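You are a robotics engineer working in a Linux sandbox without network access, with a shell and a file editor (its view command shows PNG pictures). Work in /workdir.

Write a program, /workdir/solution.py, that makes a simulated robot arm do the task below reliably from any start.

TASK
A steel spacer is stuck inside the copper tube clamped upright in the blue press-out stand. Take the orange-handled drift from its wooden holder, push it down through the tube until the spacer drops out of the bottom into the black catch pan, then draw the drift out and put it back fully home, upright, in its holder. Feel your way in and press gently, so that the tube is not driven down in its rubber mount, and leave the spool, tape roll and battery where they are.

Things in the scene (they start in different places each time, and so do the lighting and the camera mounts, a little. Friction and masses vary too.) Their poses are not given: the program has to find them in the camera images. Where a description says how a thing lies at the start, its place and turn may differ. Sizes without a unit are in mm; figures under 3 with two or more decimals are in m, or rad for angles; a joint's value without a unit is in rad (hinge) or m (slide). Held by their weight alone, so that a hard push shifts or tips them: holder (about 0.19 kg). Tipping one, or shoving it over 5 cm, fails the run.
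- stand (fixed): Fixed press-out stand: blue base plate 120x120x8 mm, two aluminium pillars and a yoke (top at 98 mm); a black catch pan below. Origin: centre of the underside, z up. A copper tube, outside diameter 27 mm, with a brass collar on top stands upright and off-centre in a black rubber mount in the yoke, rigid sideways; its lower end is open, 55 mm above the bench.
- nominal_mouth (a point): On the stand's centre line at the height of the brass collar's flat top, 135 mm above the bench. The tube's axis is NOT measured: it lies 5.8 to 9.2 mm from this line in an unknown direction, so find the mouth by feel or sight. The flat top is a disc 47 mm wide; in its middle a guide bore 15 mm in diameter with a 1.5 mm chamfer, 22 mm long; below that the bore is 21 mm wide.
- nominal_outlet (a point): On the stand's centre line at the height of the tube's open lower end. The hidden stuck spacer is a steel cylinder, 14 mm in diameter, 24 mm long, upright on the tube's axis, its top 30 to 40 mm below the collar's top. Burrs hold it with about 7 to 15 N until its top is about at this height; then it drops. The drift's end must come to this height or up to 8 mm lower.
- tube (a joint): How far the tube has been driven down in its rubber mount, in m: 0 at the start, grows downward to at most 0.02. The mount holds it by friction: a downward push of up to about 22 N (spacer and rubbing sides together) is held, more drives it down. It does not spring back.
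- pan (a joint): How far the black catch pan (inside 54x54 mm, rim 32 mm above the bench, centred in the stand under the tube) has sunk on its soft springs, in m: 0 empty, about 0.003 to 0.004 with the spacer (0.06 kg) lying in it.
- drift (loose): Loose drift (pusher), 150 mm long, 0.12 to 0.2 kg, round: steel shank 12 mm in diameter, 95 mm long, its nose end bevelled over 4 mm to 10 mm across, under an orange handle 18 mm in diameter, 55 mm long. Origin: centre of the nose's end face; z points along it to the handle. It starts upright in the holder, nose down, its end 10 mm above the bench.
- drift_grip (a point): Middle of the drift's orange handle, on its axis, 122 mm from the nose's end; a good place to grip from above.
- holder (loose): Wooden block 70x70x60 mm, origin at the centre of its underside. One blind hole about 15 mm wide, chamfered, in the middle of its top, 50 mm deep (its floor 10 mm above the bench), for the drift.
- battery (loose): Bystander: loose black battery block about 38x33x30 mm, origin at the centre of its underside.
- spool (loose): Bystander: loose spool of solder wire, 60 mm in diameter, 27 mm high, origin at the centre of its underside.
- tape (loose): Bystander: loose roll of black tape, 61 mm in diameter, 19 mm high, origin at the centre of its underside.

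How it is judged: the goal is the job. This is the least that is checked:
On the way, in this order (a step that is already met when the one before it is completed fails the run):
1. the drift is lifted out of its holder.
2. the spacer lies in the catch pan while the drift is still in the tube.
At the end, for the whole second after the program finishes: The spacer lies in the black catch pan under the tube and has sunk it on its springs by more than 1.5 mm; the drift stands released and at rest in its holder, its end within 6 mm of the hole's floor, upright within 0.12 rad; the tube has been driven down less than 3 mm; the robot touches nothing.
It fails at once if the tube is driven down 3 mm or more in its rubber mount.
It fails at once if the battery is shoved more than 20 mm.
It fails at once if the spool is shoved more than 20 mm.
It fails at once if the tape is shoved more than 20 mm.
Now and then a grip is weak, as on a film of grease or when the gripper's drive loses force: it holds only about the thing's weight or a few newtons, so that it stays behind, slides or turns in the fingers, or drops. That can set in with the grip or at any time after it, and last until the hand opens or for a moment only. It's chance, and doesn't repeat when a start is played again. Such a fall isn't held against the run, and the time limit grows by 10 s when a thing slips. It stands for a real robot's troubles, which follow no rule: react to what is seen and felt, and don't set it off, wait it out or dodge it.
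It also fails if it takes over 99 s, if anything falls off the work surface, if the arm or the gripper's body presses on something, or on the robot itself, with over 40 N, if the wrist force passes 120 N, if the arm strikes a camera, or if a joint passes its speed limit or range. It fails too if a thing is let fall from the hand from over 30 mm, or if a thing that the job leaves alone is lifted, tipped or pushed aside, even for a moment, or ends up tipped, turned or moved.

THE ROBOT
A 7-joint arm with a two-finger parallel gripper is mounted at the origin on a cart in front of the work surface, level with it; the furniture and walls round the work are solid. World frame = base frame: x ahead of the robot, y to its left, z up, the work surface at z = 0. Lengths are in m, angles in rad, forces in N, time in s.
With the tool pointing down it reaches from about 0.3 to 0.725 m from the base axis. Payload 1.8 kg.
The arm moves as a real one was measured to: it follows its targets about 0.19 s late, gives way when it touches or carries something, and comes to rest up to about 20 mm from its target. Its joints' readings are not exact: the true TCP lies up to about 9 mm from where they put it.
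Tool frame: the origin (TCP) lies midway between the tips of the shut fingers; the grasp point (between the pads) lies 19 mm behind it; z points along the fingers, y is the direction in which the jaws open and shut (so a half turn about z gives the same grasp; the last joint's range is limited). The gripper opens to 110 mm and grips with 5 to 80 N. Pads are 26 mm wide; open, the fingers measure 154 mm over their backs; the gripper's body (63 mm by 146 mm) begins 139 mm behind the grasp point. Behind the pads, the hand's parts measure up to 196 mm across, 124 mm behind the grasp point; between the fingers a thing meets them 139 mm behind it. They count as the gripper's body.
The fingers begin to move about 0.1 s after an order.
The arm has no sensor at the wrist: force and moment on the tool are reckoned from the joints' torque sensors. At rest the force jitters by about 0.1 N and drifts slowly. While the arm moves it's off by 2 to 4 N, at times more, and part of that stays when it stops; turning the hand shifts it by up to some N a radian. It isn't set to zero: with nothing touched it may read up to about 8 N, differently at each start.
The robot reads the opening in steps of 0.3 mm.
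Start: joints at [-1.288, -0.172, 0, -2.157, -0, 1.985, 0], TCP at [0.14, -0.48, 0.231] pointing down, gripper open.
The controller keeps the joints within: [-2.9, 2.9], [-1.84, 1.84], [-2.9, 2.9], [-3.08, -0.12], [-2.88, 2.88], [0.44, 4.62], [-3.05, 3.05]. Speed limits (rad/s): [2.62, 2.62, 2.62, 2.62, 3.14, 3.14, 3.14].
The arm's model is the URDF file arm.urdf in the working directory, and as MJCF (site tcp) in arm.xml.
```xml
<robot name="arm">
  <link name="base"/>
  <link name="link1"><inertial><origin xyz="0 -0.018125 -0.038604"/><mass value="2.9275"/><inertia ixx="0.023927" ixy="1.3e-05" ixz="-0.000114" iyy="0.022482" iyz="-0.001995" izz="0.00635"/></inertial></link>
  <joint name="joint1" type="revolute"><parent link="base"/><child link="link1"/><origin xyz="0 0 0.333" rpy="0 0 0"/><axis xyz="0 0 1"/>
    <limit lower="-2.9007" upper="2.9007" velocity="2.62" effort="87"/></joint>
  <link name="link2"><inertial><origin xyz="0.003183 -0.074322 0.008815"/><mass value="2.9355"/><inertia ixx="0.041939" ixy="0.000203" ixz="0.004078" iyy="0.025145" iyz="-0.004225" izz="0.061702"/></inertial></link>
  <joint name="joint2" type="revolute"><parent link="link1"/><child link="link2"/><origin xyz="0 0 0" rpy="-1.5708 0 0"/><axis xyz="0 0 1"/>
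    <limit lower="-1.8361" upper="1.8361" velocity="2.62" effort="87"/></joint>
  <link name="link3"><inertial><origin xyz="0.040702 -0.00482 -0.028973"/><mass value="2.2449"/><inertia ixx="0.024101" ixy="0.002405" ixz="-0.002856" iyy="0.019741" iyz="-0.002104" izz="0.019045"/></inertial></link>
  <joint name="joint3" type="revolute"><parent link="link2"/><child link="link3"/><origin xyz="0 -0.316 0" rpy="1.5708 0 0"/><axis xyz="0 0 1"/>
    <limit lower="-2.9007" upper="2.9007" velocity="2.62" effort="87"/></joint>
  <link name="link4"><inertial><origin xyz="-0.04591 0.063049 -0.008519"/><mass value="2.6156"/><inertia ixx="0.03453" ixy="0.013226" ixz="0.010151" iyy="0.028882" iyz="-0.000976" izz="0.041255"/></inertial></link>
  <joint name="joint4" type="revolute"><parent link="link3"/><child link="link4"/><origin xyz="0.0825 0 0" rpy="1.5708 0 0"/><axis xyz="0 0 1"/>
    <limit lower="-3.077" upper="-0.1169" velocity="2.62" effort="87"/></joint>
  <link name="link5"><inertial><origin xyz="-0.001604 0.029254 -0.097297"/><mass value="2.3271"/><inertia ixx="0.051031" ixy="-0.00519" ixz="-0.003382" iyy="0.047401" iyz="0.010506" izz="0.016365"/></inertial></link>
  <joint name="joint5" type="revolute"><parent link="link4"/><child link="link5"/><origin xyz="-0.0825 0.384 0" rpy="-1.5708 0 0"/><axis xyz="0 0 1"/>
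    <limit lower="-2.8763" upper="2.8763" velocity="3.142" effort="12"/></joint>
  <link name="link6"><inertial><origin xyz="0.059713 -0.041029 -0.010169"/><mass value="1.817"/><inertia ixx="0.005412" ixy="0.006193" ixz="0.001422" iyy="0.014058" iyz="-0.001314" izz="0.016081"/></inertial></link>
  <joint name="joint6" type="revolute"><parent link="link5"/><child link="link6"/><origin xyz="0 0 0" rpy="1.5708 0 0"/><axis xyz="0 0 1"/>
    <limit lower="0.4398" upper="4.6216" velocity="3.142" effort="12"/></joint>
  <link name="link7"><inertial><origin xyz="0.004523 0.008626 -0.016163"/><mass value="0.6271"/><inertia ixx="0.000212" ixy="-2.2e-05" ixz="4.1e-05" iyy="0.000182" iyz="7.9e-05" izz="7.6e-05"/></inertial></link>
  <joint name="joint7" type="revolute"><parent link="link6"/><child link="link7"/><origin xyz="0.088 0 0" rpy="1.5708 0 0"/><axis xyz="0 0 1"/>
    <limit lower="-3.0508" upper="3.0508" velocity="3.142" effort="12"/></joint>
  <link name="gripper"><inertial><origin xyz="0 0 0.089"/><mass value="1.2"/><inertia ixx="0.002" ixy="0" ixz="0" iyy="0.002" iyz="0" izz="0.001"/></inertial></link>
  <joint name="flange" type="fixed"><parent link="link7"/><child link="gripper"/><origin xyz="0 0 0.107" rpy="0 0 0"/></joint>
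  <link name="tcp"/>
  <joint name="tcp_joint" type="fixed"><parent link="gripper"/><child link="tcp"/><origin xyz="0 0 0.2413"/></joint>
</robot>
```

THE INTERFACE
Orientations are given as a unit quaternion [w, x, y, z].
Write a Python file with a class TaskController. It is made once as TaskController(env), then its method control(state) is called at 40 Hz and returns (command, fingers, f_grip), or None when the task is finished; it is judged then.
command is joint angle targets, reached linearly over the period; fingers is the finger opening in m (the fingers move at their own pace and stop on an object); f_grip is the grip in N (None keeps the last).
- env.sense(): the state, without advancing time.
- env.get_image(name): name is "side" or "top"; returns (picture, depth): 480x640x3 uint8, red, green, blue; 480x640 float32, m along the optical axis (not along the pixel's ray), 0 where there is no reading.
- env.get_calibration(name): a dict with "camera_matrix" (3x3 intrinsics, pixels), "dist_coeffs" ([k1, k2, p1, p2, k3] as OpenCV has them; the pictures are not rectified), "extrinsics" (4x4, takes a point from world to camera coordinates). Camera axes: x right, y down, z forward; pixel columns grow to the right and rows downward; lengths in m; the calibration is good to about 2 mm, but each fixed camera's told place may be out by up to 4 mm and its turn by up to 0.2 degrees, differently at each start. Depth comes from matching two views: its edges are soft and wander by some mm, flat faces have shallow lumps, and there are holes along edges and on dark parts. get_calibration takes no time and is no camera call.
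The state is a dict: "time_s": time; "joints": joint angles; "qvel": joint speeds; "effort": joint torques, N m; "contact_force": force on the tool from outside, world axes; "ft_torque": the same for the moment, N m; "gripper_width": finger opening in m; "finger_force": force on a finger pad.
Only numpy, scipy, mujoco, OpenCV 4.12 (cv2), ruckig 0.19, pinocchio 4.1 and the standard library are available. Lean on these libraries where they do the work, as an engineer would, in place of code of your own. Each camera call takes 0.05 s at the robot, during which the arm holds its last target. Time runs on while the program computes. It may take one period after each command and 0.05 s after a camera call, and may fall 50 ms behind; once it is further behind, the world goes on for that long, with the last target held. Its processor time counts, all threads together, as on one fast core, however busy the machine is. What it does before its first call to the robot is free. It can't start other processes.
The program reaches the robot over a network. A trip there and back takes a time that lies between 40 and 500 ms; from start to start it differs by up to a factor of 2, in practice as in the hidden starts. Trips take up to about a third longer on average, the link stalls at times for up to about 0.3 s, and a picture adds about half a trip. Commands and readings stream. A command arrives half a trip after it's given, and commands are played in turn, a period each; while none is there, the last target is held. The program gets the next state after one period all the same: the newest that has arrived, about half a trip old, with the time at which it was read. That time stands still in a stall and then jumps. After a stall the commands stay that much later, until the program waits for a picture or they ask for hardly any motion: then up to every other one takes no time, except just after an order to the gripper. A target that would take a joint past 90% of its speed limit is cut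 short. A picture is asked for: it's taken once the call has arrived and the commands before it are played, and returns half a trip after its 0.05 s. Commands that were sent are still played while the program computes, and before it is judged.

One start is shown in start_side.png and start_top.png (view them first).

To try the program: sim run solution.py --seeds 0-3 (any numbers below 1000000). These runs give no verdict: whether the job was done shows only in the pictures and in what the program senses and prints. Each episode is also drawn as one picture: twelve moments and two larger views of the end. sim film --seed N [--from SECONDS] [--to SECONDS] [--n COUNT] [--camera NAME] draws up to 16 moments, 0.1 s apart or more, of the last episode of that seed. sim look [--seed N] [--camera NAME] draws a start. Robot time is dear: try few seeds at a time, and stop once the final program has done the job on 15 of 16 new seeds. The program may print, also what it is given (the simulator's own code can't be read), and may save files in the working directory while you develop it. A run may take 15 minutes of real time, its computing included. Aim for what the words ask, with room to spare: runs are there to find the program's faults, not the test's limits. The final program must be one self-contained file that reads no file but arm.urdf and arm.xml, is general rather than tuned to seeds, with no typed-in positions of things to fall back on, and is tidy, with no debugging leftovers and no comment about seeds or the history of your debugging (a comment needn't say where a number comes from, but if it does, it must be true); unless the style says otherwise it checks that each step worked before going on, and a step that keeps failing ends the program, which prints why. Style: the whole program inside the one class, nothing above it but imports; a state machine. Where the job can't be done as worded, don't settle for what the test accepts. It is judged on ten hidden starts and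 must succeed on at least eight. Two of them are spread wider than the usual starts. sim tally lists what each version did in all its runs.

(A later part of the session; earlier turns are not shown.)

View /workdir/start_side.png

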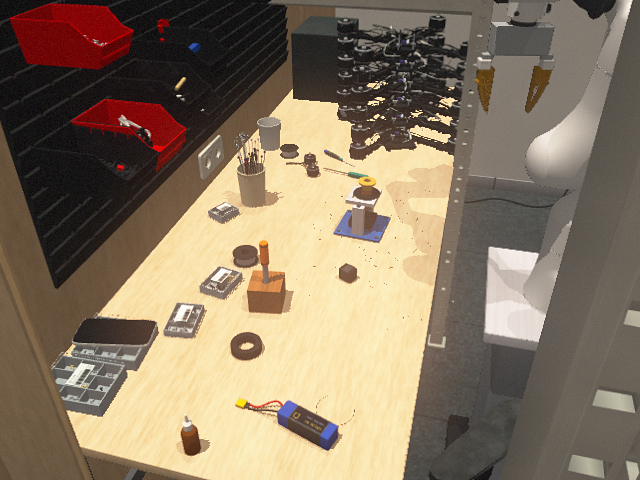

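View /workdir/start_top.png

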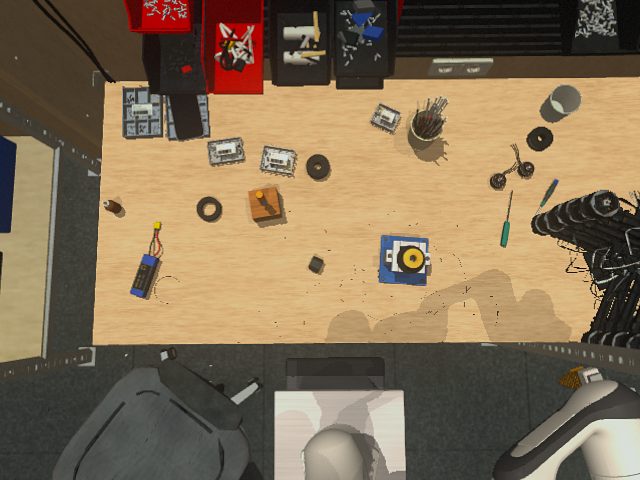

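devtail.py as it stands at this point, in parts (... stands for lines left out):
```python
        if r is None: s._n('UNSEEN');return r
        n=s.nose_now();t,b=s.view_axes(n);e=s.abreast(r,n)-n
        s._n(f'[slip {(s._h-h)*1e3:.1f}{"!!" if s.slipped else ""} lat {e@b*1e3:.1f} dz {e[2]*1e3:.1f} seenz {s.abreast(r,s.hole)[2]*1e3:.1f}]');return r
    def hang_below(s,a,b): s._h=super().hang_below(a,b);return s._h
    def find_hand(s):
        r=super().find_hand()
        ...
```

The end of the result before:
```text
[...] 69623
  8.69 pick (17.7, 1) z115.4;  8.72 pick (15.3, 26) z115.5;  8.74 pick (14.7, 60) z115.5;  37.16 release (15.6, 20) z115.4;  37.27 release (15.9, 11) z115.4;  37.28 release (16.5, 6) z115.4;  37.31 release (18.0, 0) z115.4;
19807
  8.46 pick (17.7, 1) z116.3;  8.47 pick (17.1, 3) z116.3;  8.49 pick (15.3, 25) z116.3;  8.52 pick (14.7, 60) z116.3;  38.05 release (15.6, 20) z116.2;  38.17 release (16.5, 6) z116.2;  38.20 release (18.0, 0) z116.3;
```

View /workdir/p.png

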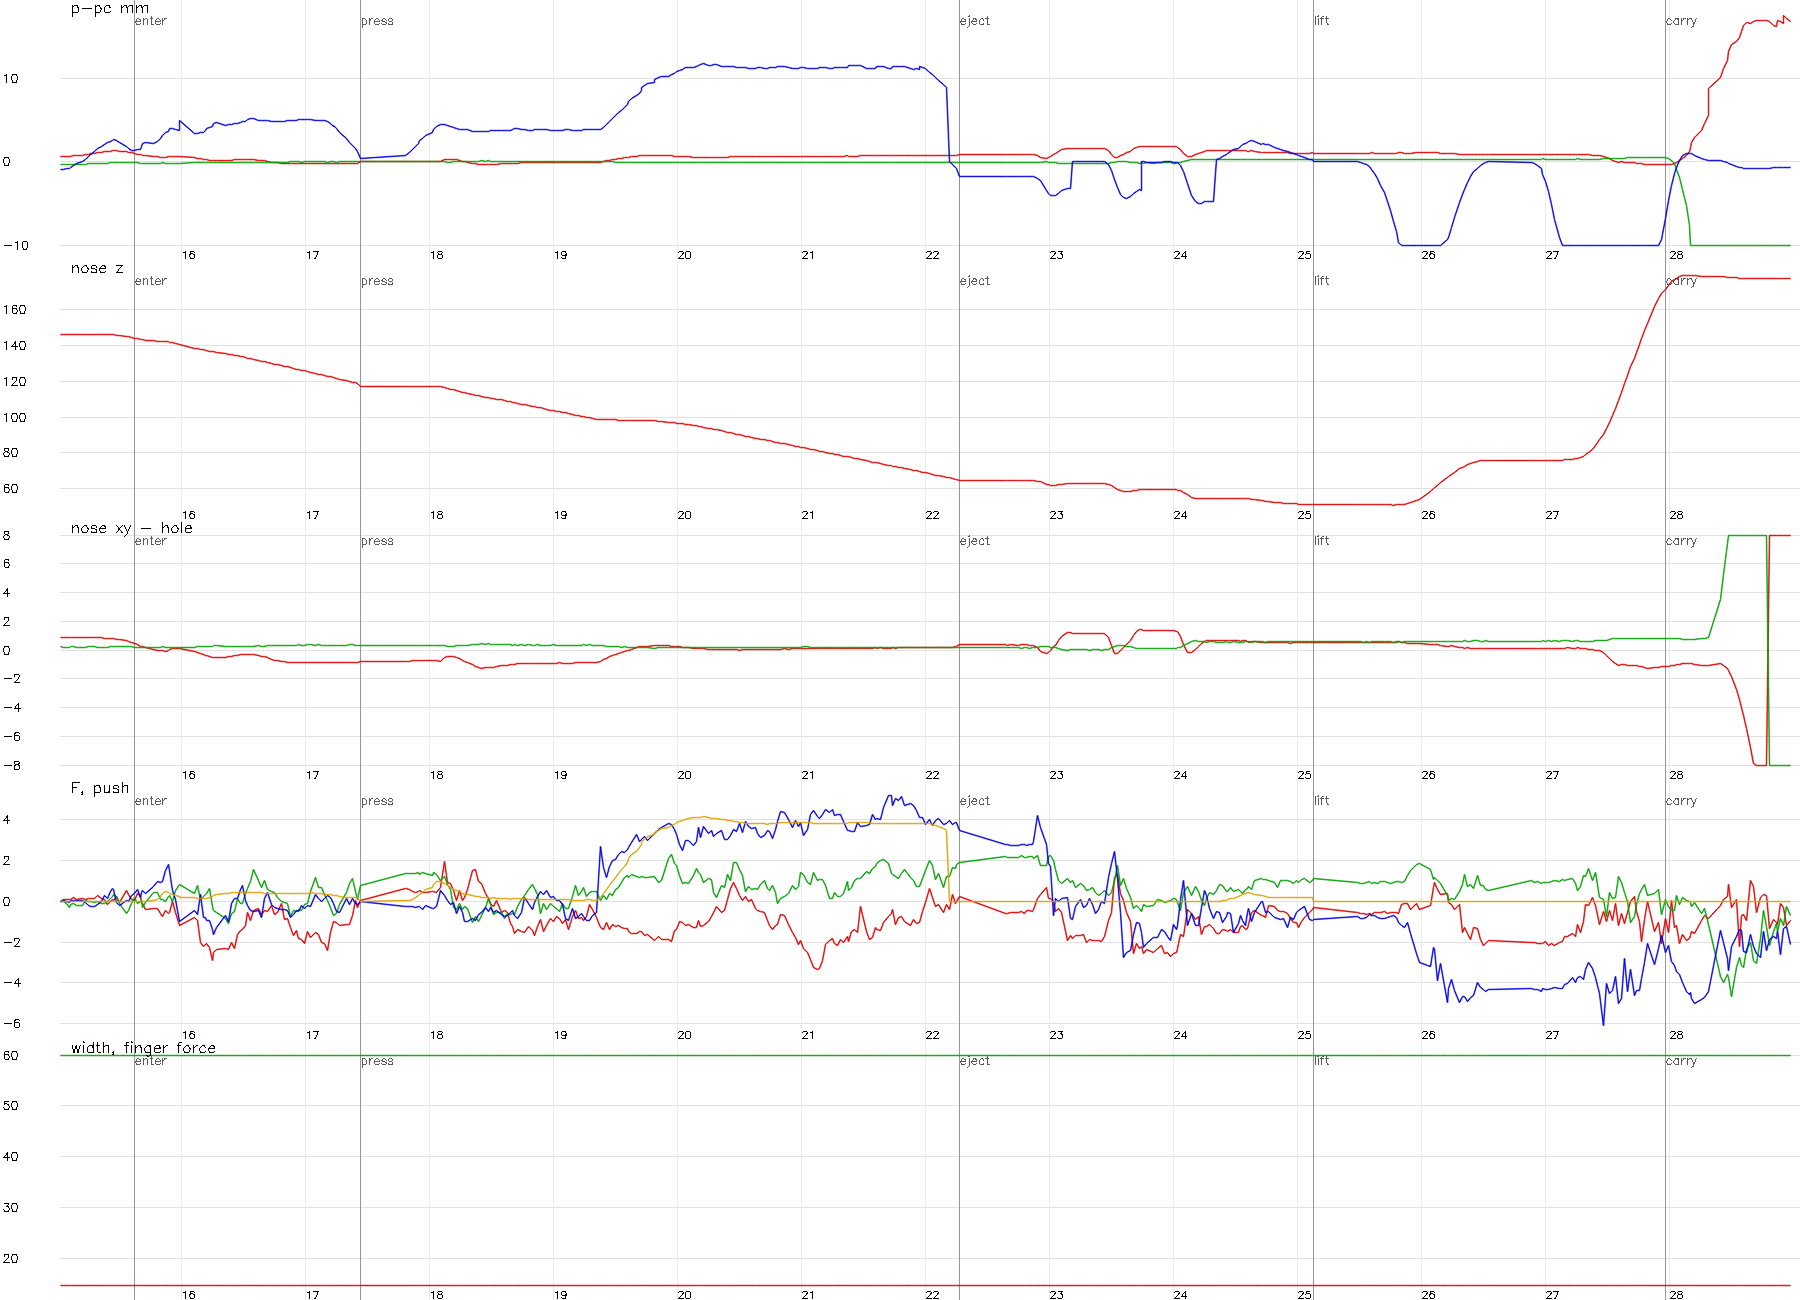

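```bash
cd /workdir; cp solution.py v1.py; cat > solution.py <<'E'
from collections import Counter

import cv2
import mujoco
import numpy as np
import ruckig
from scipy import ndimage
from scipy.spatial import cKDTree
from scipy.spatial.transform import Rotation


class TaskController:
    """Presses the stuck spacer out of the tube with the drift, then puts the drift back.

    A state machine. Each state is a generator that yields once a control period and
    returns the name of the next state.

        survey, pick, lift, carry, approach, aim, enter, press, eject,
                      lift, carry, approach, aim, enter, seat, release
        after a slip:  regrip, pick
        after a drop:  search, pick  or  search, fetch, upend, approach

    Places are kept as the side camera sees them. Hand and drift are measured by that
    camera too, so its error drops out and the arm's error is found on the spot.
    """

    DT = 0.025
    UP = np.array([0.0, 0.0, 1.0])

    # The things, in m.
    MOUTH_Z, OUTLET_Z, COLLAR_RADIUS = 0.135, 0.055, 0.0235
    HOLDER_Z, FLOOR_Z, HOLDER_HALF = 0.060, 0.010, 0.035
    SHANK_LENGTH, HANDLE_MIDDLE, DRIFT_LENGTH = 0.095, 0.1225, 0.150
    SHANK_RADIUS, HANDLE_RADIUS = 0.006, 0.009
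    DRIFT_WEIGHT = 1.6       # N

    # The arm's servo, fitted to logged motion.
    JOINT_STIFFNESS = np.array([38.0, 30.4, 45.3, 29.4, 30.3, 22.6, 13.5])
    JOINT_DAMPING = np.array([5.5, 6.2, 5.8, 6.3, 2.9, 2.3, 1.7])
    FLANGE_STIFFNESS = np.repeat([418.0, 20.4], 3)
    FLANGE_DAMPING = np.repeat([38.4, 2.65], 3)
    FRICTION = np.array([0.80, 1.25, 0.76, 0.81, 0.83, 0.78, 0.42])
    TORQUE_BIAS = np.array([-0.11, -0.83, 0.01, 0.42, 0.17, 0.09, -0.08])
    FLANGE_SAG = 1.54        # N

    OPEN = 0.05              # m
    GRIP_FORCE = 60.0        # N
    REACH = 0.105            # m from the TCP to the nose when the drift is gripped from above
    TRAVEL_Z = 0.178         # m, the nose's height on the way
    SLIP = 0.0035            # m; more than this between drift and fingers counts as a slip
    PRESS_LIMIT = 19.0       # N; the rubber mount holds about 22
    NUDGE_LIMIT = 21.5       # N, for a tenth of a second and partly spent on the arm's inertia
    TRIES = {"survey": 3, "pick": 8, "enter": 12, "press": 6, "release": 4, "search": 5, "fetch": 4}

    def __init__(self, env):
        self.model = mujoco.MjModel.from_xml_path("arm.xml")
        self.model.opt.gravity[:] = 0
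        self.data = mujoco.MjData(self.model)
        self.env = env
        self.cameras = {name: self.load_camera(name) for name in ("side", "top")}
        self.state = env.sense()
        self.lag = 0.8                       # s from a command to the reading of its effect

        # The reference that the arm is to follow.
        self.q = self.last_q = np.array(self.state["joints"])
        self.p, self.R = self.kinematics(self.q)[:2]
        self.qvel = np.zeros(7)
        self.sliding = np.zeros(7)           # the direction in which each joint's friction is made up for
        self.spring = 500.0                  # N/m, the arm's vertical stiffness at the TCP
        self.push = 0.0                      # N with which that spring presses down
        self.thrust = 0.0                    # N of downward force asked for on top of it
        self.fingers, self.grip = self.OPEN, 10.0

        # What is known of the scene.
        self.holes = {}                      # the centres of the tube's and the holder's mouths
        self.holder_turn = 0.0
        self.top_to_side = np.zeros(3)       # a place by the side camera less the same by the top camera
        self.scenery = None                  # points on everything that stands on or round the bench
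        self.site = "holder"                 # the hole that the drift is in or is heading for
        self.hand_offset = np.zeros(3)       # seen less computed, for the TCP
        self.nose_offset = np.zeros(3)       # the same for the nose of the held drift
        self.nose_in_tool = self.REACH * self.UP
        self.hang = self.REACH               # how far below the TCP the nose was last seen
        self.resistance = 0.0                # N with which the spacer held
        self.holding = self.slipped = self.crosswise = self.spacer_out = False
        self.misses = 0

        self.visits = Counter()
        self.switch("survey")

    def control(self, state):
        self.state = state
        if self.holding and state["gripper_width"] < 0.007:
            self.holding = False
            self.switch("search")
        while self.phase != "end":
            try:
                next(self.steps)
                return self.servo(), self.fingers, self.grip
            except StopIteration as result:
                self.switch(result.value)
        return None

    def switch(self, phase):
        self.visits[phase] += 1
        if self.visits[phase] > self.TRIES.get(phase, np.inf):
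            phase = self.give_up(f"the step '{phase}' keeps failing")
        self.phase = phase
        self.steps = None if phase == "end" else getattr(self, phase)()

    @staticmethod
    def give_up(reason):
        print(f"Giving up: {reason}.")
        return "end"

    # ------------------------------------------------------------------ states

    def survey(self):
        """Finds the things, then swings in at a short radius, clear of the furniture."""
        if not self.find_things():
            print("The stand or the holder cannot be seen.")
            return "survey"
        yield from self.move(np.array([0.42, -0.16, 0.26]), self.facing(self.hole), 0.35)
        return "pick"

    def pick(self):
        """Centres the open fingers on the handle of the drift standing in its hole, and grips."""
        if np.linalg.norm((self.p + self.hand_offset - self.hole)[:2]) > 0.02:
            above = self.hole + self.UP * (0.135 if self.site == "holder" else 0.15)
            yield from self.move(above - self.hand_offset, self.facing(self.hole), 0.3)
        yield from self.look()
        standing = self.find_standing(self.site)
        if standing is None:
            return "search"
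        nose, axis = standing
        self.spacer_out |= self.site == "tube" and nose[2] < self.OUTLET_Z - 0.005
        grasp, upright = nose + self.REACH * axis, self.facing(self.hole)
        leaning = Rotation.from_rotvec(np.cross(self.UP, axis)).as_matrix() @ upright
        self.find_hand()
        yield from self.move(np.r_[(grasp - self.hand_offset)[:2], self.p[2]], leaning, 0.06)
        yield from self.move(grasp - self.hand_offset, speed=0.1)
        yield from self.look()
        yield from self.move(self.p + grasp - self.find_hand(), speed=0.04)
        if not (yield from self.close()):
            yield from self.move(self.p + 0.06 * self.UP, upright, 0.12)
            return "pick"
        self.crosswise, self.nose_in_tool = False, self.REACH * self.UP
        self.nose_offset += nose - self.nose_now()
        if axis[2] < np.cos(0.02):
            yield from self.move(self.tcp_for(np.r_[self.hole[:2], nose[2]], upright), upright, 0.04)
            yield from self.look()
        self.hang = self.hang_of(self.find_held())
        return "press" if self.site == "tube" and not self.spacer_out else "lift"

    def lift(self):
        """Draws the drift out of its hole, making sure that it comes along."""
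        yield from self.move(self.p + 0.025 * self.UP, speed=0.08)
        yield from self.look()
        self.check_grip()
        if self.slipped:
            return "regrip"
        yield from self.move(self.p + (self.TRAVEL_Z - self.nose_now()[2]) * self.UP, speed=0.18)
        return "carry"

    def carry(self):
        """Takes the drift over to the other hole."""
        self.site = "holder" if self.spacer_out else "tube"
        upright = self.facing(self.hole)
        yield from self.move(self.tcp_for(np.r_[self.hole[:2], self.TRAVEL_Z], upright), upright, 0.3)
        return "approach"

    def approach(self):
        """Looks from a height that allows for a slip, then brings the nose close over the hole."""
        if self.site == "holder":
            yield from self.move(self.tcp_for(self.hole + 0.04 * self.UP), speed=0.2)
        yield from self.look()
        if self.site == "holder" and not self.crosswise:
            self.refind_holder()
        self.locate_nose()
        yield from self.move(self.tcp_for(self.hole + self.UP * (0.02 if self.slipped else 0.012)), speed=0.1)
        self.misses = 0
        return "aim"

    def aim(self):
        """Sets the nose over the hole by sight; after two misses it also tries nearer and farther."""
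        yield from self.look()
        self.locate_nose()
        aside = (0, 0, 0.004, -0.004, 0.008, -0.008)[self.misses % 6] * self.view_axes(self.hole)[0]
        height = 0.015 if self.slipped and not self.misses else 0.007
        yield from self.move(self.p + self.hole + aside + height * self.UP - self.nose_now(), speed=0.04)
        return "enter"

    def enter(self):
        """Feels its way in. A nose that lands beside the hole shows its true height, which mends the aim."""
        passed = yield from self.feel(self.hole[2] - (0.024 if self.slipped else 0.016), 0.016, 8.0)
        yield from self.look(0.1)
        seen = self.check_grip()
        inside = self.abreast(seen, self.hole)
        if self.hole[2] - inside[2] > (0.009 if passed else 0.016):
            if self.slipped:
                self.nose_offset += inside - self.nose_now()
            self.relax(sideways=True)
            return "press" if self.site == "tube" else "seat"
        self.misses += 1
        self.nose_offset += self.at_height(seen, self.hole[2]) - self.nose_now()
        self.relax()
        yield from self.move(self.p + 0.01 * self.UP, speed=0.05)
        if self.site == "holder":
            self.refind_holder()
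        return "aim"

    def press(self):
        """Pushes the spacer steadily to just above the outlet."""
        if self.slipped:
            return "regrip"
        passed = True
        if self.nose_now()[2] > self.OUTLET_Z + 0.014:
            passed = yield from self.feel(self.OUTLET_Z + 0.011, 0.014, self.PRESS_LIMIT)
            self.resistance = self.push
        self.relax()
        yield from self.look(0.1)
        self.check_grip()
        if self.slipped:
            return "regrip"
        if not passed:
            self.relax(sideways=True)
            yield from self.move(self.p + 0.006 * self.UP, speed=0.03)
            return "press"
        return "eject"

    def eject(self):
        """Nudges the spacer the last bit: under a steady push the springy arm would leap after it."""
        force = self.resistance + 5.0
        for _ in range(14):
            self.relax()
            before = self.nose_now()[2]
            for self.thrust in min(force, self.NUDGE_LIMIT) * np.array([0.5, 1, 1, 1, 0.5, 0, -0.3, -0.3, 0]):
                yield
            yield from self.look(0.1)
            gained = before - self.nose_now()[2]
            force += np.clip((0.0022 - gained) * 1200, -1.5, 2.0)
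            if gained > 0.0045 or self.nose_now()[2] < self.OUTLET_Z + 0.003:
                self.relax()
                if (yield from self.feel(self.OUTLET_Z - 0.003, 0.008, 3.0)):
                    break
        yield from self.look(0.4)
        seen = self.abreast(self.check_grip(), self.hole)
        self.spacer_out = max(seen[2] - 0.001, self.nose_now()[2]) < self.OUTLET_Z
        self.relax()
        if self.slipped:
            return "regrip"
        if not self.spacer_out:
            self.nose_offset[2] += max(0, seen[2] - self.nose_now()[2])
            return "press"
        return "lift"

    def seat(self):
        """Lowers the drift to the floor of the holder's hole."""
        yield from self.set_down()
        if self.nose_now()[2] > self.FLOOR_Z + 0.02:
            self.misses += 1
            yield from self.move(self.p + (self.hole[2] + 0.012 - self.nose_now()[2]) * self.UP, speed=0.06)
            return "aim"
        return "release"

    def release(self):
        """Lets go, backs off and checks that the drift stands fully home."""
        yield from self.let_go()
        yield from self.back_off(0.205)
        yield from self.look()
        self.refind_holder()
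        standing = self.find_standing("holder")
        if standing is None:
            return "search"
        nose, axis = standing
        if not self.spacer_out or nose[2] > self.FLOOR_Z + 0.005 or axis[2] < np.cos(0.1):
            return "pick"
        print("Done: the spacer is pressed out and the drift is back in its holder.")
        return "end"

    def regrip(self):
        """Sets the slipped drift down in its hole and opens the hand."""
        yield from self.set_down()
        yield from self.let_go()
        return "pick"

    def search(self):
        """Looks for the lost drift in both holes."""
        yield from self.let_go()
        yield from self.back_off(0.29)
        yield from self.look()
        self.refind_holder()
        for self.site in self.holes:
            if self.find_standing(self.site) is not None:
                return "pick"
        return "fetch"

    def fetch(self):
        """Clears the top camera's view, finds the drift lying on the bench and grips it across the handle."""
        self.site = "holder"
        yield from self.move(np.array([0.3, -0.28, 0.29]), self.facing(self.hole), 0.4)
        lying = None
        for _ in range(12):
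            yield from self.hold(0.2)
            before, lying = lying, self.find_lying()
            if before and lying and np.linalg.norm(before[0] - lying[0]) < 0.002:
                break
        if lying is None:
            return self.give_up("the drift is in neither hole and cannot be seen on the bench")
        self.shoot("side")
        self.refind_holder()
        nose, axis = lying
        plan = self.plan_fetch(nose, axis)
        if plan is None:
            return self.give_up("the drift lies where the fingers cannot get at it")
        grasp, across = plan
        self.fingers = 0.04
        yield from self.move(np.r_[grasp[:2] * [0.95, 1], 0.2], self.facing(grasp), 0.35)
        yield from self.look()
        self.find_hand()
        yield from self.swing(self.inverse(np.r_[grasp[:2], 0.17] - self.hand_offset, across, self.q, 40))
        yield from self.move(grasp + 0.02 * self.UP - self.hand_offset, speed=0.15)
        yield from self.look()
        yield from self.move(self.p + (grasp - self.hand_offset - self.tcp()[0]) * [1, 1, 0], speed=0.04)
        self.nose_in_tool, self.nose_offset = np.zeros(3), self.hand_offset.copy()
        yield from self.feel(grasp[2] - 0.014, 0.02, 5.0)
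        self.relax()
        yield from self.move(self.p + 0.001 * self.UP, speed=0.02)
        if not (yield from self.close()):
            return "search"
        p, R = self.tcp()
        self.nose_offset[2] = max(0.001, grasp[2] - 0.008) - p[2]
        self.nose_in_tool = R.T @ (nose - p - self.nose_offset)
        self.crosswise = self.slipped = True
        yield from self.move(self.p + 0.16 * self.UP, speed=0.18)
        return "upend"

    def upend(self):
        """Turns the hand on its side, so that the drift hangs upright over the holder."""
        axis = self.tcp()[1].T @ self.lying_axis
        yield from self.move(np.r_[self.p[:2] * 0.5 / np.linalg.norm(self.p[:2]), 0.33], speed=0.25)
        q = self.plan_upend(axis)
        if q is None:
            return self.give_up("there is no room to stand the drift back in its holder")
        yield from self.swing(q)
        return "approach"

    # ------------------------------------------------------------------ handling the drift

    @property
    def hole(self):
        return self.holes[self.site]

    def nose_now(self):
        p, R = self.tcp()
        return p + R @ self.nose_in_tool + self.nose_offset

    def tcp_for(self, nose, R=None):
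        return nose - (self.R if R is None else R) @ self.nose_in_tool - self.nose_offset

    def hang_of(self, nose):
        hand = self.find_hand()
        return hand[2] - self.abreast(nose, hand)[2]

    def find_held(self):
        """The held drift's nose in the last picture; where it ought to be if it cannot be made out."""
        guess = self.nose_now()
        seen = self.find_drift(guess, self.hole[2] - guess[2], 0.045)
        return guess if seen is None else seen[0]

    def check_grip(self):
        """Returns the nose as seen, and notes and allows for a slip in the fingers."""
        seen = self.find_held()
        slip = 0.0 if self.crosswise else self.hang_of(seen) - self.hang
        if abs(slip) > self.SLIP:
            self.nose_offset[2] -= slip
            self.hang += slip
            self.slipped = True
        return seen

    def locate_nose(self):
        """Mends the free nose's place: the arm gives its height, the picture the rest."""
        seen, nose = self.check_grip(), self.nose_now()
        self.nose_offset += self.at_height(seen, nose[2]) - nose

    def close(self):
        """Shuts the fingers slowly; True if they then hold the handle. If not, they open again."""
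        self.grip = 10.0
        for self.fingers in np.linspace(self.fingers, 0.01, 24):
            yield
        self.fingers, self.grip = 0.0, self.GRIP_FORCE
        yield from self.look(0.35)
        self.holding, self.slipped = 0.01 < self.state["gripper_width"] < 0.022, False
        if not self.holding:
            yield from self.let_go()
        return self.holding

    def set_down(self):
        """Lowers the drift until it rests on the holder's floor, on the spacer or on its handle."""
        if self.site == "holder":
            yield from self.feel(self.FLOOR_Z + 0.007, 0.04, 10.0)
            yield from self.feel(self.FLOOR_Z - 0.006, 0.012, 3.5)
        else:
            yield from self.feel(self.MOUTH_Z - (self.SHANK_LENGTH if self.spacer_out else 0.042), 0.015, 3.5)
        self.relax()

    def let_go(self):
        self.push = self.thrust = 0.0
        self.holding, self.grip = False, 20.0
        for self.fingers in np.linspace(self.state["gripper_width"], self.OPEN, 14):
            yield
        yield from self.hold(0.2)

    def back_off(self, height):
        """Takes the open hand away from the drift, to point down from at least this height."""
        if self.R[2, 2] > -0.9:
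            yield from self.move(self.p - 0.04 * self.R[:, 2], speed=0.1)
            yield from self.move(np.r_[self.p[:2], 0.3], speed=0.2)
            above = np.r_[self.hole[:2], 0.29] - self.hand_offset
            yield from self.swing(self.inverse(above, self.facing(above), self.stance(above), 40))
        elif self.p[2] < height:
            yield from self.move(np.r_[self.p[:2], height], speed=0.15)
        if self.R[:, 1] @ self.facing(self.p)[:, 1] < 0.9:
            yield from self.swing(self.inverse(self.p, self.facing(self.p), self.stance(self.p), 40))
        self.crosswise = False

    # ------------------------------------------------------------------ planning after a drop

    def plan_fetch(self, nose, axis):
        """The point on the lying handle and the tool rotation that leave the most room; or None."""
        jaws = np.cross(self.UP, axis) / np.linalg.norm(axis[:2])
        jaws *= np.sign(jaws @ self.facing(nose)[:, 1])
        R = np.c_[np.cross(jaws, -self.UP), jaws, -self.UP]
        best, most = None, -0.004
        for along in (0.122, 0.112, 0.134):
            grasp = nose + along * axis
            q = self.inverse(grasp, R, self.stance(grasp), 40)
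            room = min(self.clearance(q, grasp, 0.04), 0.006)
            if room > most:
                best, most = (grasp, R), room
        self.lying_axis = axis
        return best

    def plan_upend(self, axis):
        """Joint angles that hold the drift (`axis` in the tool frame) upright over the holder; or None."""
        level = Rotation.align_vectors([self.UP], [axis])[0]
        toward, best, most = self.view_axes(self.hole)[0], None, 0.0
        for bearing in np.arange(0, 2 * np.pi, np.pi / 12):
            R = (Rotation.from_rotvec(bearing * self.UP) * level).as_matrix()
            if R[:, 2] @ toward < -0.75 or R[:, 2] @ self.hole < 0:
                continue
            high, low = (self.tcp_for(np.r_[self.hole[:2], z], R) for z in (self.TRAVEL_Z + 0.02, self.FLOOR_Z))
            q = self.stance(high - 0.3 * R[:, 2])
            q[4] = np.sign(np.cross(self.hole, R[:, 2])[2])
            start = self.kinematics(q)[1]
            q[6] += np.arctan2(R[:, 0] @ start[:, 1], R[:, 0] @ start[:, 0])
            q = self.inverse(high, R, q, 30)
            q[6] = (q[6] + np.pi) % (2 * np.pi) - np.pi
            room = min(self.clearance(q, high), self.clearance(self.inverse(low, R, q, 12), low))
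            if room > most:
                room = min(room, *(self.clearance(via) for via in np.linspace(self.q, q, 10)))
            if room > most:
                best, most = q, room
        return best

    def clearance(self, q, goal=None, opening=OPEN):
        """Room round hand and forearm, taken as balls; negative in a collision or out of reach."""
        p, R = self.kinematics(q)[:2]
        low, high = self.model.jnt_range.T
        if np.any(q < low + 0.12) or np.any(q > high - 0.12) or (goal is not None and np.linalg.norm(p - goal) > 0.002):
            return -1.0
        hand = [(side * (opening / 2 + out), back, radius) for side in (-1, 1) for out, back, radius in
                ((0.002, 0.012, 0.011), (0.008, 0.035, 0.014), (0.014, 0.06, 0.017), (0.02, 0.1, 0.024))]
        hand += [(y, 0.19, 0.04) for y in (-0.045, 0, 0.045)] + [(0, back, 0.055) for back in (0.27, 0.33, 0.39)]
        forearm = np.linspace(self.data.body("link4").xpos, self.data.body("link5").xpos, 6)[2:]
        centres = np.vstack([[p + R @ (0, y, -back) for y, back, _ in hand], forearm])
        radii = np.r_[[radius for *_, radius in hand], [0.075] * 4]
        things = self.scenery.query(centres)[0] - radii
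        bench = (centres[:, 2] - radii)[8:]
        column = (np.linalg.norm(centres - np.clip(centres, 0, [0, 0, 0.4]), axis=1) - radii - 0.11)
        return min(things.min(), bench.min(), column.min())

    # ------------------------------------------------------------------ motion

    def kinematics(self, q):
        """TCP position and rotation, and the Jacobians of TCP and flange."""
        model, data = self.model, self.data
        data.qpos[:] = q
        mujoco.mj_kinematics(model, data)
        mujoco.mj_comPos(model, data)
        tip, flange = np.zeros((2, 6, 7))
        mujoco.mj_jacSite(model, data, tip[:3], tip[3:], model.site("tcp").id)
        mujoco.mj_jacBody(model, data, flange[:3], flange[3:], model.body("gripper").id)
        return data.site("tcp").xpos.copy(), data.site("tcp").xmat.reshape(3, 3).copy(), tip, flange

    def inverse(self, p, R, q, iterations=3):
        """Joint angles near q for a TCP pose, with the elbow kept upright."""
        for _ in range(iterations):
            at, turned, jac, _ = self.kinematics(q)
            error = np.r_[p - at, Rotation.from_matrix(R @ turned.T).as_rotvec(), -0.02 * q[2]]
            rows = np.vstack([jac, 0.02 * np.eye(7)[2]])
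            step = np.linalg.solve(rows.T @ rows + 1e-6 * np.eye(7), rows.T @ error)
            size = np.abs(step).max()
            q = q + step / max(1.0, size / 0.3)
            if size < 1e-6:
                break
        return q

    @staticmethod
    def stance(place):
        """A first guess at the joint angles with the hand pointing down over a place."""
        bearing = np.arctan2(place[1], place[0])
        return np.array([bearing, 0.2, 0.0, -2.1, 0.0, 2.3, bearing + 1.3])

    def servo(self):
        """The joint targets that make the soft, sticky arm follow the reference."""
        qvel = (self.q - self.last_q) / self.DT
        qacc = np.clip((qvel - self.qvel) / self.DT, -4, 4)
        self.last_q, self.qvel = self.q, qvel
        moving = np.abs(qvel) > 0.001
        if moving.any():
            self.sliding += np.where(moving, np.clip(np.sign(qvel) - self.sliding, -0.5, 0.5), -0.1 * self.sliding)
        _, _, tip, flange = self.kinematics(self.q)
        stiffness = np.diag(self.JOINT_STIFFNESS) + flange.T * self.FLANGE_STIFFNESS @ flange
        damping = np.diag(self.JOINT_DAMPING) + flange.T * self.FLANGE_DAMPING @ flange
        self.data.qvel[:], self.data.qacc[:] = qvel, qacc
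        mujoco.mj_inverse(self.model, self.data)
        torque = (self.data.qfrc_inverse + damping @ qvel + self.FRICTION * self.sliding + self.TORQUE_BIAS
                  + flange[2] * self.FLANGE_SAG + tip[2] * (self.DRIFT_WEIGHT * self.holding - self.thrust))
        # Under a push the arm would also give sideways and tilt; leave only the vertical part.
        give = np.linalg.solve(stiffness, tip[2])
        self.spring = 1 / (tip[2] @ give)
        askew = give - np.linalg.pinv(tip)[:, 2] / self.spring
        return self.q + np.linalg.solve(stiffness, torque) - askew * self.push

    def tcp(self):
        return self.kinematics(self.state["joints"])[:2]

    def facing(self, place):
        """Tool rotation: pointing down, the jaws opening across the side camera's view."""
        toward, across = self.view_axes(place)
        return np.c_[-toward, across, -self.UP]

    def set_reference(self, p, R):
        self.p, self.R, self.q = p, R, self.inverse(p, R, self.q)

    def hold(self, seconds):
        for _ in range(round(seconds / self.DT)):
            yield

    def profile(self, length, speed):
        """The share of a path covered at each period of a smooth move."""
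        length = max(length, 1e-6)
        limits, path = ruckig.InputParameter(1), ruckig.Trajectory(1)
        limits.target_position = [length]
        limits.max_velocity, limits.max_acceleration, limits.max_jerk = [speed], [3 * speed], [15 * speed]
        ruckig.Ruckig(1).calculate(limits, path)
        times = np.linspace(0, path.duration, int(path.duration / self.DT) + 2)[1:]
        return [path.at_time(t)[0][0] / length for t in times]

    def move(self, p, R=None, speed=0.1):
        """Takes the TCP along a straight line."""
        p0, R0 = self.p, self.R
        turn = Rotation.from_matrix((R0 if R is None else R) @ R0.T).as_rotvec()
        for share in self.profile(max(np.linalg.norm(p - p0), 0.25 * np.linalg.norm(turn)), speed):
            self.set_reference(p0 + share * (p - p0), Rotation.from_rotvec(share * turn).as_matrix() @ R0)
            yield

    def swing(self, q):
        """Takes the joints along a straight line."""
        q0 = self.q
        for share in self.profile(np.max(np.abs(q - q0) * [2, 2, 2, 2, 1.5, 1.5, 1]), 1.3):
            self.q = q0 + share * (q - q0)
            self.p, self.R = self.kinematics(self.q)[:2]
            yield

    def feel(self, height, speed, limit):
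        """Lowers the nose to a height with at most `limit` N; False if it is blocked.

        The reference never leads the arm by more than limit / spring, so the force
        is bounded however late the readings are. The measured force is a second guard.
        """
        tare = self.state["contact_force"][2] - self.push
        stalled, lowest = 0.0, np.inf
        while stalled < self.lag + 0.4:
            z = self.nose_now()[2]
            if z < height + 0.0005:
                return True
            p, _, jac, _ = self.kinematics(self.state["joints"])
            lead = p[2] - self.p[2]
            underway = max(0, -self.lag * jac[2] @ self.state["qvel"])
            self.push += 0.12 * (max(0, lead - underway) * self.spring - self.push)
            measured = self.state["contact_force"][2] - tare
            room = min(limit / self.spring - lead, (limit + 3 - measured) / self.spring,
                       z - height - lead + self.push / self.spring + 0.001)
            self.set_reference(self.p - self.UP * np.clip(0.3 * room, 0, speed * self.DT), self.R)
            if z < lowest - 0.0007:
                stalled, lowest = 0.0, z
            elif room < 0.002:
                stalled += self.DT
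            yield
        return False

    def relax(self, sideways=False):
        """Ends a push: puts the reference where the arm is, in height or altogether."""
        self.set_reference(self.p + (self.tcp()[0] - self.p) * [sideways, sideways, 1], self.R)
        self.last_q = self.q
        self.push = self.thrust = 0.0

E
python - <<'E'
o=open('v1.py').read();s=open('solution.py').read()
t=o[o.index("    # ------------------------------------------------------------------ cameras"):]
a=t.index("    def find_things");b=t.index("    def refind_holder")
t=t[:a]+'''    @staticmethod
    def over_bench(cloud):
        return (cloud[..., 0] > 0.28) & (cloud[..., 0] < 0.73) & (np.abs(cloud[..., 1]) < 0.42)

    @staticmethod
    def largest(mask):
        labels, _ = ndimage.label(mask)
        return mask & (labels == np.argmax(np.bincount(labels[mask], minlength=1)))

    def find_things(self):
        """Levels both cameras on the bench, then finds the tube's mouth and the holder's hole."""
        for name, camera in self.cameras.items():
            self.shoot(name)
            cloud = self.cloud(name)
            camera["eye"][2] -= np.median(cloud[self.over_bench(cloud) & (np.abs(cloud[..., 2]) < 0.015), 2])
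        cloud = self.cloud("top")
        hue, saturation, value = cv2.split(cv2.cvtColor(self.cameras["top"]["picture"], cv2.COLOR_RGB2HSV))
        bench, z = self.over_bench(cloud), cloud[..., 2]
        blue = bench & (np.abs(hue - 107.0) < 14) & (saturation > 90) & (z < 0.04)
        warm = bench & (hue < 42) & (saturation > 110) & (value > 60)
        plate = blue & self.largest(ndimage.binary_dilation(blue, iterations=6))
        if plate.sum() < 200:
            return False
        stand = np.linalg.norm(cloud[..., :2] - cloud[plate, :2].mean(axis=0), axis=2) < 0.085
        collar = self.largest(warm & stand & (np.abs(z - self.MOUTH_Z) < 0.025))
        block = self.largest(warm & ~stand & (z > 0.045) & (z < 0.18))
        if collar.sum() < 80 or block.sum() < 250:
            return False
        mouth, hole = (np.median(cloud[mask], axis=0).astype(float) for mask in (collar, block))
        mouth = self.find_mouth(self.at_height(mouth, self.MOUTH_Z, "top"), "top")
        hole, turn = self.find_hole(self.at_height(hole, self.HOLDER_Z, "top"), np.arange(0, 1.57, 0.06), "top")
        self.holes["tube"] = self.find_mouth(mouth, "side")
        self.holes["holder"], self.holder_turn = self.find_hole(hole, turn + np.arange(-0.04, 0.05, 0.02), "side")
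        self.top_to_side = (self.holes["tube"] - mouth + self.holes["holder"] - hole) / 2
        self.map_scenery()
        return True

    def map_scenery(self):
        """Keeps the well-seen centimetre cells above the bench, without the robot and the drift."""
        points = np.vstack([self.cloud(name)[camera["depth"] > 0] for name, camera in self.cameras.items()])
        x, y, z = points.T
        robot = (x < 0.27) & (y > -0.54)
        drift = (np.linalg.norm(points[:, :2] - self.holes["holder"][:2], axis=1) < 0.05) & (z > 0.066)
        points = points[(z > 0.016) & (np.abs(points) < 0.99).all(axis=1) & ~robot & ~drift]
        cells = np.ravel_multi_index((points.T * 100 + 100).astype(int), (200, 200, 200))
        _, first, count = np.unique(cells, return_index=True, return_counts=True)
        self.scenery = cKDTree(points[first[count > 5]])

'''+t[b:]
a=t.index("    @staticmethod\n    def blob");b=t.index("    def find_mouth");t=t[:a]+t[b:]
t=t.replace("frames, (0.012, span), patches)","frames, (0.018, span), patches)")
t=t.replace('''        return (nose, frame[:, 2]) if self.is_orange(self.cameras["side"]["smooth"][v, u]).mean() > 0.6 else None''','''        orange = self.is_orange(self.cameras["side"]["smooth"][v, u]).mean()
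        return (nose, frame[:, 2]) if orange > (0.15 if self.crosswise else 0.6) else None''')
a=t.index("    def find_standing")
t=t[:a]+'''    def find_standing(self, site):
        """Nose and axis of the drift standing in a hole, or None."""
        hole = self.holes[site]
        depth, span, pivot = (0.05, 0.02, 0.025) if site == "holder" else (0.065, 0.04, 0.011)
        seen = self.find_drift(hole - depth * self.UP, depth, span)
        if seen is not None:
            seen = self.find_drift(seen[0], hole[2] - seen[0][2])
        if seen is None:
            return None
        middle = seen[0] + self.HANDLE_MIDDLE * seen[1]
        toward, across = self.view_axes(hole)
        # A lean along the line of sight shows only in depth, which rounds the handle off a little.
        front = [middle + 0.0075 * toward + y * across + z * seen[1]
                 for y in (-0.002, 0, 0.002) for z in np.linspace(-0.018, 0.018, 16)]
        nearer = self.nearer_than(np.array(front), toward)
        if abs(nearer) > 0.004:
            middle = self.abreast(middle, middle + nearer * toward)
        axis = middle - hole + pivot * self.UP
        axis /= np.linalg.norm(axis)
        return middle - self.HANDLE_MIDDLE * axis, axis

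    def find_lying(self):
        """Nose and axis of the drift lying on the bench, from a new top picture; or None."""
        self.shoot("top")
        cloud = self.cloud("top")
        hue, saturation, value = cv2.split(cv2.cvtColor(self.cameras["top"]["picture"], cv2.COLOR_RGB2HSV))
        low = self.over_bench(cloud) & (cloud[..., 2] < 0.045)
        bright = low & (hue < 25) & (saturation > np.median(saturation[low]) + 70) & (value > 90)
        handle = self.largest(ndimage.binary_opening(ndimage.binary_closing(bright), np.ones((3, 3))))
        if handle.sum() < 50:
            return None
        z = max(np.percentile(cloud[handle, 2], 70) - 0.007, self.HANDLE_RADIUS)
        z = z if z > 0.013 else self.HANDLE_RADIUS
        rays, eye = self.cameras["top"]["rays"][handle], self.cameras["top"]["eye"]
        points = eye + rays * ((z - eye[2]) / rays[:, 2:])
        length = np.linalg.eigh(np.cov(points[:, :2].T))[1][:, 1]
        turns = np.arctan2(length[1], length[0]) + np.add.outer([0, np.pi], np.arange(-0.2, 0.21, 0.02)).ravel()
        end, nose = self.DRIFT_LENGTH - self.HANDLE_MIDDLE, -self.HANDLE_MIDDLE
        r, s = self.HANDLE_RADIUS, self.SHANK_RADIUS
        edges = [self.edge((-end, y, 0), (end, y, 0), 10) for y in (-r, r)]
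        edges += [self.edge((nose, y, 0), (-end, y, 0), 18) for y in (-s, s)]
        edges += [self.edge((x, -s, 0), (x, s, 0), 4) for x in (nose, -end, end)]
        shank = np.linspace((nose + 0.005, 0, 0), (-end - 0.005, 0, 0), 16)
        frames = Rotation.from_rotvec(np.outer(turns, self.UP)).as_matrix()
        middle, frame, _ = self.match(np.vstack(edges), points.mean(axis=0), frames, (0.008, 0.008),
                                      [(shank, self.is_steel)], "top")
        axis = frame[:, 0] + self.UP * (z - s) / self.SHANK_LENGTH
        axis /= np.linalg.norm(axis)
        return middle + self.top_to_side + nose * axis, axis
'''
t=t.replace('''        faces = found + np.array(faces) @ frame.T
        u, v = np.clip(np.rint(self.project(faces)).astype(int), 0, [639, 479]).T
        nearer = (self.cloud("side")[v, u] - faces) @ frame[:, 0]
        nearer = nearer[np.abs(nearer) < 0.025]
        found = self.abreast(found, found + frame[:, 0] * (np.median(nearer) if len(nearer) > 50 else 0))
''','''        nearer = self.nearer_than(found + np.array(faces) @ frame.T, frame[:, 0])
        found = self.abreast(found, found + nearer * frame[:, 0])
''')
t=t.replace('''    # ------------------------------------------------------------------ finding things
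''','''    def nearer_than(self, points, normal):
        """How far the side camera's depth puts a face in front of these points; 0 without readings."""
        u, v = np.clip(np.rint(self.project(points)).astype(int), 0, [639, 479]).T
        nearer = (self.cloud("side")[v, u] - points) @ normal
        nearer = nearer[np.abs(nearer) < 0.025]
        return np.median(nearer) if len(nearer) > len(points) / 4 else 0.0

    # ------------------------------------------------------------------ finding things
''')
open('solution.py','w').write(s+t)
d=open('devtail.py').read()
d=d.replace("def hang_below(s,a,b): s._h=super().hang_below(a,b);return s._h","_h=0\n    def hang_of(s,a): s._h=super().hang_of(a);return s._h\n    def find_drift(s,*a):\n        r=super().find_drift(*a)\n        if r is None: s._n('UNSEEN')\n        return r\n    def nearer_than(s,p,n):\n        r=super().nearer_than(p,n)\n        if len(p)<100: s._n(f'near{r*1e3:.1f}')\n        return r")
open('devtail.py','w').write(d)
E
cat > off2.py <<'E'
from v import *;import solution,time
from scipy.spatial.transform import Rotation as Ro
for k in range(6):
    g=pickle.load(open(f'd/g{k}.pk','rb'))
    class E:
        def sense(s):return g['s0']
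        def get_calibration(s,n):return g[n+'_c']
        def get_image(s,n):return g[n][0]
    c=solution.TaskController(E());t=time.time();c.find_things();print(c.holes,round(time.time()-t,2),c.scenery.n,c.find_standing('holder'),c.find_standing('tube'),c.find_lying())
    for a in np.arange(0,6.28,1.57)+.4:
        axis=np.array([np.cos(a),np.sin(a),.03]);axis/=np.linalg.norm(axis);nose=np.array([.55,.03,.009])-.122*axis
        pl=c.plan_fetch(nose,axis)
        if pl is None: print('  nofetch');continue
        gr,R=pl;c.nose_in_tool=R.T@(nose-gr);p=np.array([.5,.03,.33]);c.q=c.inverse(p,R,c.stance(p),40);t=time.time();q=c.plan_upend(R.T@axis)
        print('  ',c.q[6].round(2),q if q is None else (q.round(2),c.kinematics(q)[1][:,2].round(2)),round(time.time()-t,2))
E
python off2.py
```

```text
{'tube': array([ 0.6325, -0.1573,  0.135 ]), 'holder': array([0.5887, 0.2752, 0.06  ])} 0.1 10276 (array([0.5888, 0.2753, 0.0104]), array([-0.0078, -0.0033,  1.    ])) None None
   2.8 (array([ 0.92,  0.02, -0.  , -2.44, -1.86,  1.84, -0.65]), array([ 0.97, -0.26, -0.03])) 0.02
   1.23 (array([ 0.92,  0.02, -0.  , -2.44, -1.86,  1.84, -0.65]), array([ 0.97, -0.26, -0.03])) 0.02
   2.8 (array([ 0.92,  0.02, -0.  , -2.44, -1.86,  1.84,  2.49]), array([ 0.97, -0.26, -0.03])) 0.01
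   1.23 (array([ 0.92,  0.02, -0.  , -2.44, -1.86,  1.84,  2.49]), array([ 0.97, -0.26, -0.03])) 0.01
{'tube': array([0.5938, 0.1943, 0.135 ]), 'holder': array([ 0.5661, -0.136 ,  0.06  ])} 0.09 9691 (array([ 0.5662, -0.136 ,  0.0103]), array([-0.0025, -0.0007,  1.    ])) None None
   2.8 (array([-0.88,  0.15,  0.  , -2.28,  1.48,  1.53,  0.71]), array([ 0.71,  0.71, -0.03])) 0.02
   1.23 (array([-0.88,  0.15,  0.  , -2.28,  1.48,  1.53,  0.71]), array([ 0.71,  0.71, -0.03])) 0.02
   -0.34 (array([-0.88,  0.15,  0.  , -2.28,  1.48,  1.53,  0.71]), array([ 0.71,  0.71, -0.03])) 0.02
   1.23 (array([-0.88,  0.15,  0.  , -2.28,  1.48,  1.53, -2.43]), array([ 0.71,  0.71, -0.03])) 0.01
{'tube': array([ 0.5225, -0.2012,  0.135 ]), 'holder': array([0.5973, 0.1618, 0.06  ])} 0.1 10187 (array([0.5973, 0.1618, 0.01  ]), array([-0., -0.,  1.])) None None
   2.8 (array([-0.29,  0.02,  0.  , -2.45,  1.74,  1.74,  0.67]), array([ 0.5 ,  0.87, -0.03])) 0.02
   1.23 (array([-0.29,  0.02,  0.  , -2.45,  1.74,  1.74,  0.67]), array([ 0.5 ,  0.87, -0.03])) 0.02
   -0.34 (array([-0.29,  0.02,  0.  , -2.45,  1.74,  1.74,  0.67]), array([ 0.5 ,  0.87, -0.03])) 0.02
   1.23 (array([-0.29,  0.02,  0.  , -2.45,  1.74,  1.74, -2.48]), array([ 0.5 ,  0.87, -0.03])) 0.01
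{'tube': array([0.5686, 0.2379, 0.135 ]), 'holder': array([ 0.5564, -0.1343,  0.06  ])} 0.08 9508 (array([ 0.5564, -0.1343,  0.01  ]), array([0.0026, 0.0007, 1.    ])) None None
   2.8 (array([-0.88,  0.36,  0.  , -1.98,  1.29,  1.33,  0.77]), array([ 0.5 ,  0.87, -0.03])) 0.02
   1.23 (array([-0.88,  0.36,  0.  , -1.98,  1.29,  1.33,  0.77]), array([ 0.5 ,  0.87, -0.03])) 0.02
   2.8 (array([-0.88,  0.36,  0.  , -1.98,  1.29,  1.33, -2.37]), array([ 0.5 ,  0.87, -0.03])) 0.02
   1.23 (array([-0.88,  0.36,  0.  , -1.98,  1.29,  1.33, -2.37]), array([ 0.5 ,  0.87, -0.03])) 0.02
{'tube': array([0.5004, 0.2225, 0.135 ]), 'holder': array([ 0.5365, -0.2196,  0.06  ])} 0.1 9873 (array([ 0.5364, -0.2196,  0.01  ]), array([0.0049, 0.0011, 1.    ])) None None
   2.8 (array([-1.03,  0.05,  0.  , -2.41,  1.57,  1.61,  0.68]), array([ 0.87,  0.5 , -0.03])) 0.01
   1.23 (array([-1.03,  0.05,  0.  , -2.41,  1.57,  1.61,  0.68]), array([ 0.87,  0.5 , -0.03])) 0.01
   2.8 (array([-1.03,  0.05,  0.  , -2.41,  1.57,  1.61, -2.46]), array([ 0.87,  0.5 , -0.03])) 0.01
   1.23 (array([-1.03,  0.05,  0.  , -2.41,  1.57,  1.61, -2.46]), array([ 0.87,  0.5 , -0.03])) 0.01
{'tube': array([ 0.6477, -0.103 ,  0.135 ]), 'holder': array([0.6043, 0.1472, 0.06  ])} 0.1 10307 (array([0.6043, 0.1472, 0.0097]), array([-0.0021, -0.0008,  1.    ])) None None
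   2.8 (array([-0.31,  0.05,  0.  , -2.41,  1.71,  1.73,  0.68]), array([ 0.5 ,  0.87, -0.03])) 0.02
   1.23 (array([-0.31,  0.05,  0.  , -2.41,  1.71,  1.73,  0.68]), array([ 0.5 ,  0.87, -0.03])) 0.02
   -0.34 (array([-0.31,  0.05,  0.  , -2.41,  1.71,  1.73,  0.68]), array([ 0.5 ,  0.87, -0.03])) 0.02
   1.23 (array([-0.31,  0.05,  0.  , -2.41,  1.71,  1.73, -2.47]), array([ 0.5 ,  0.87, -0.03])) 0.01
```

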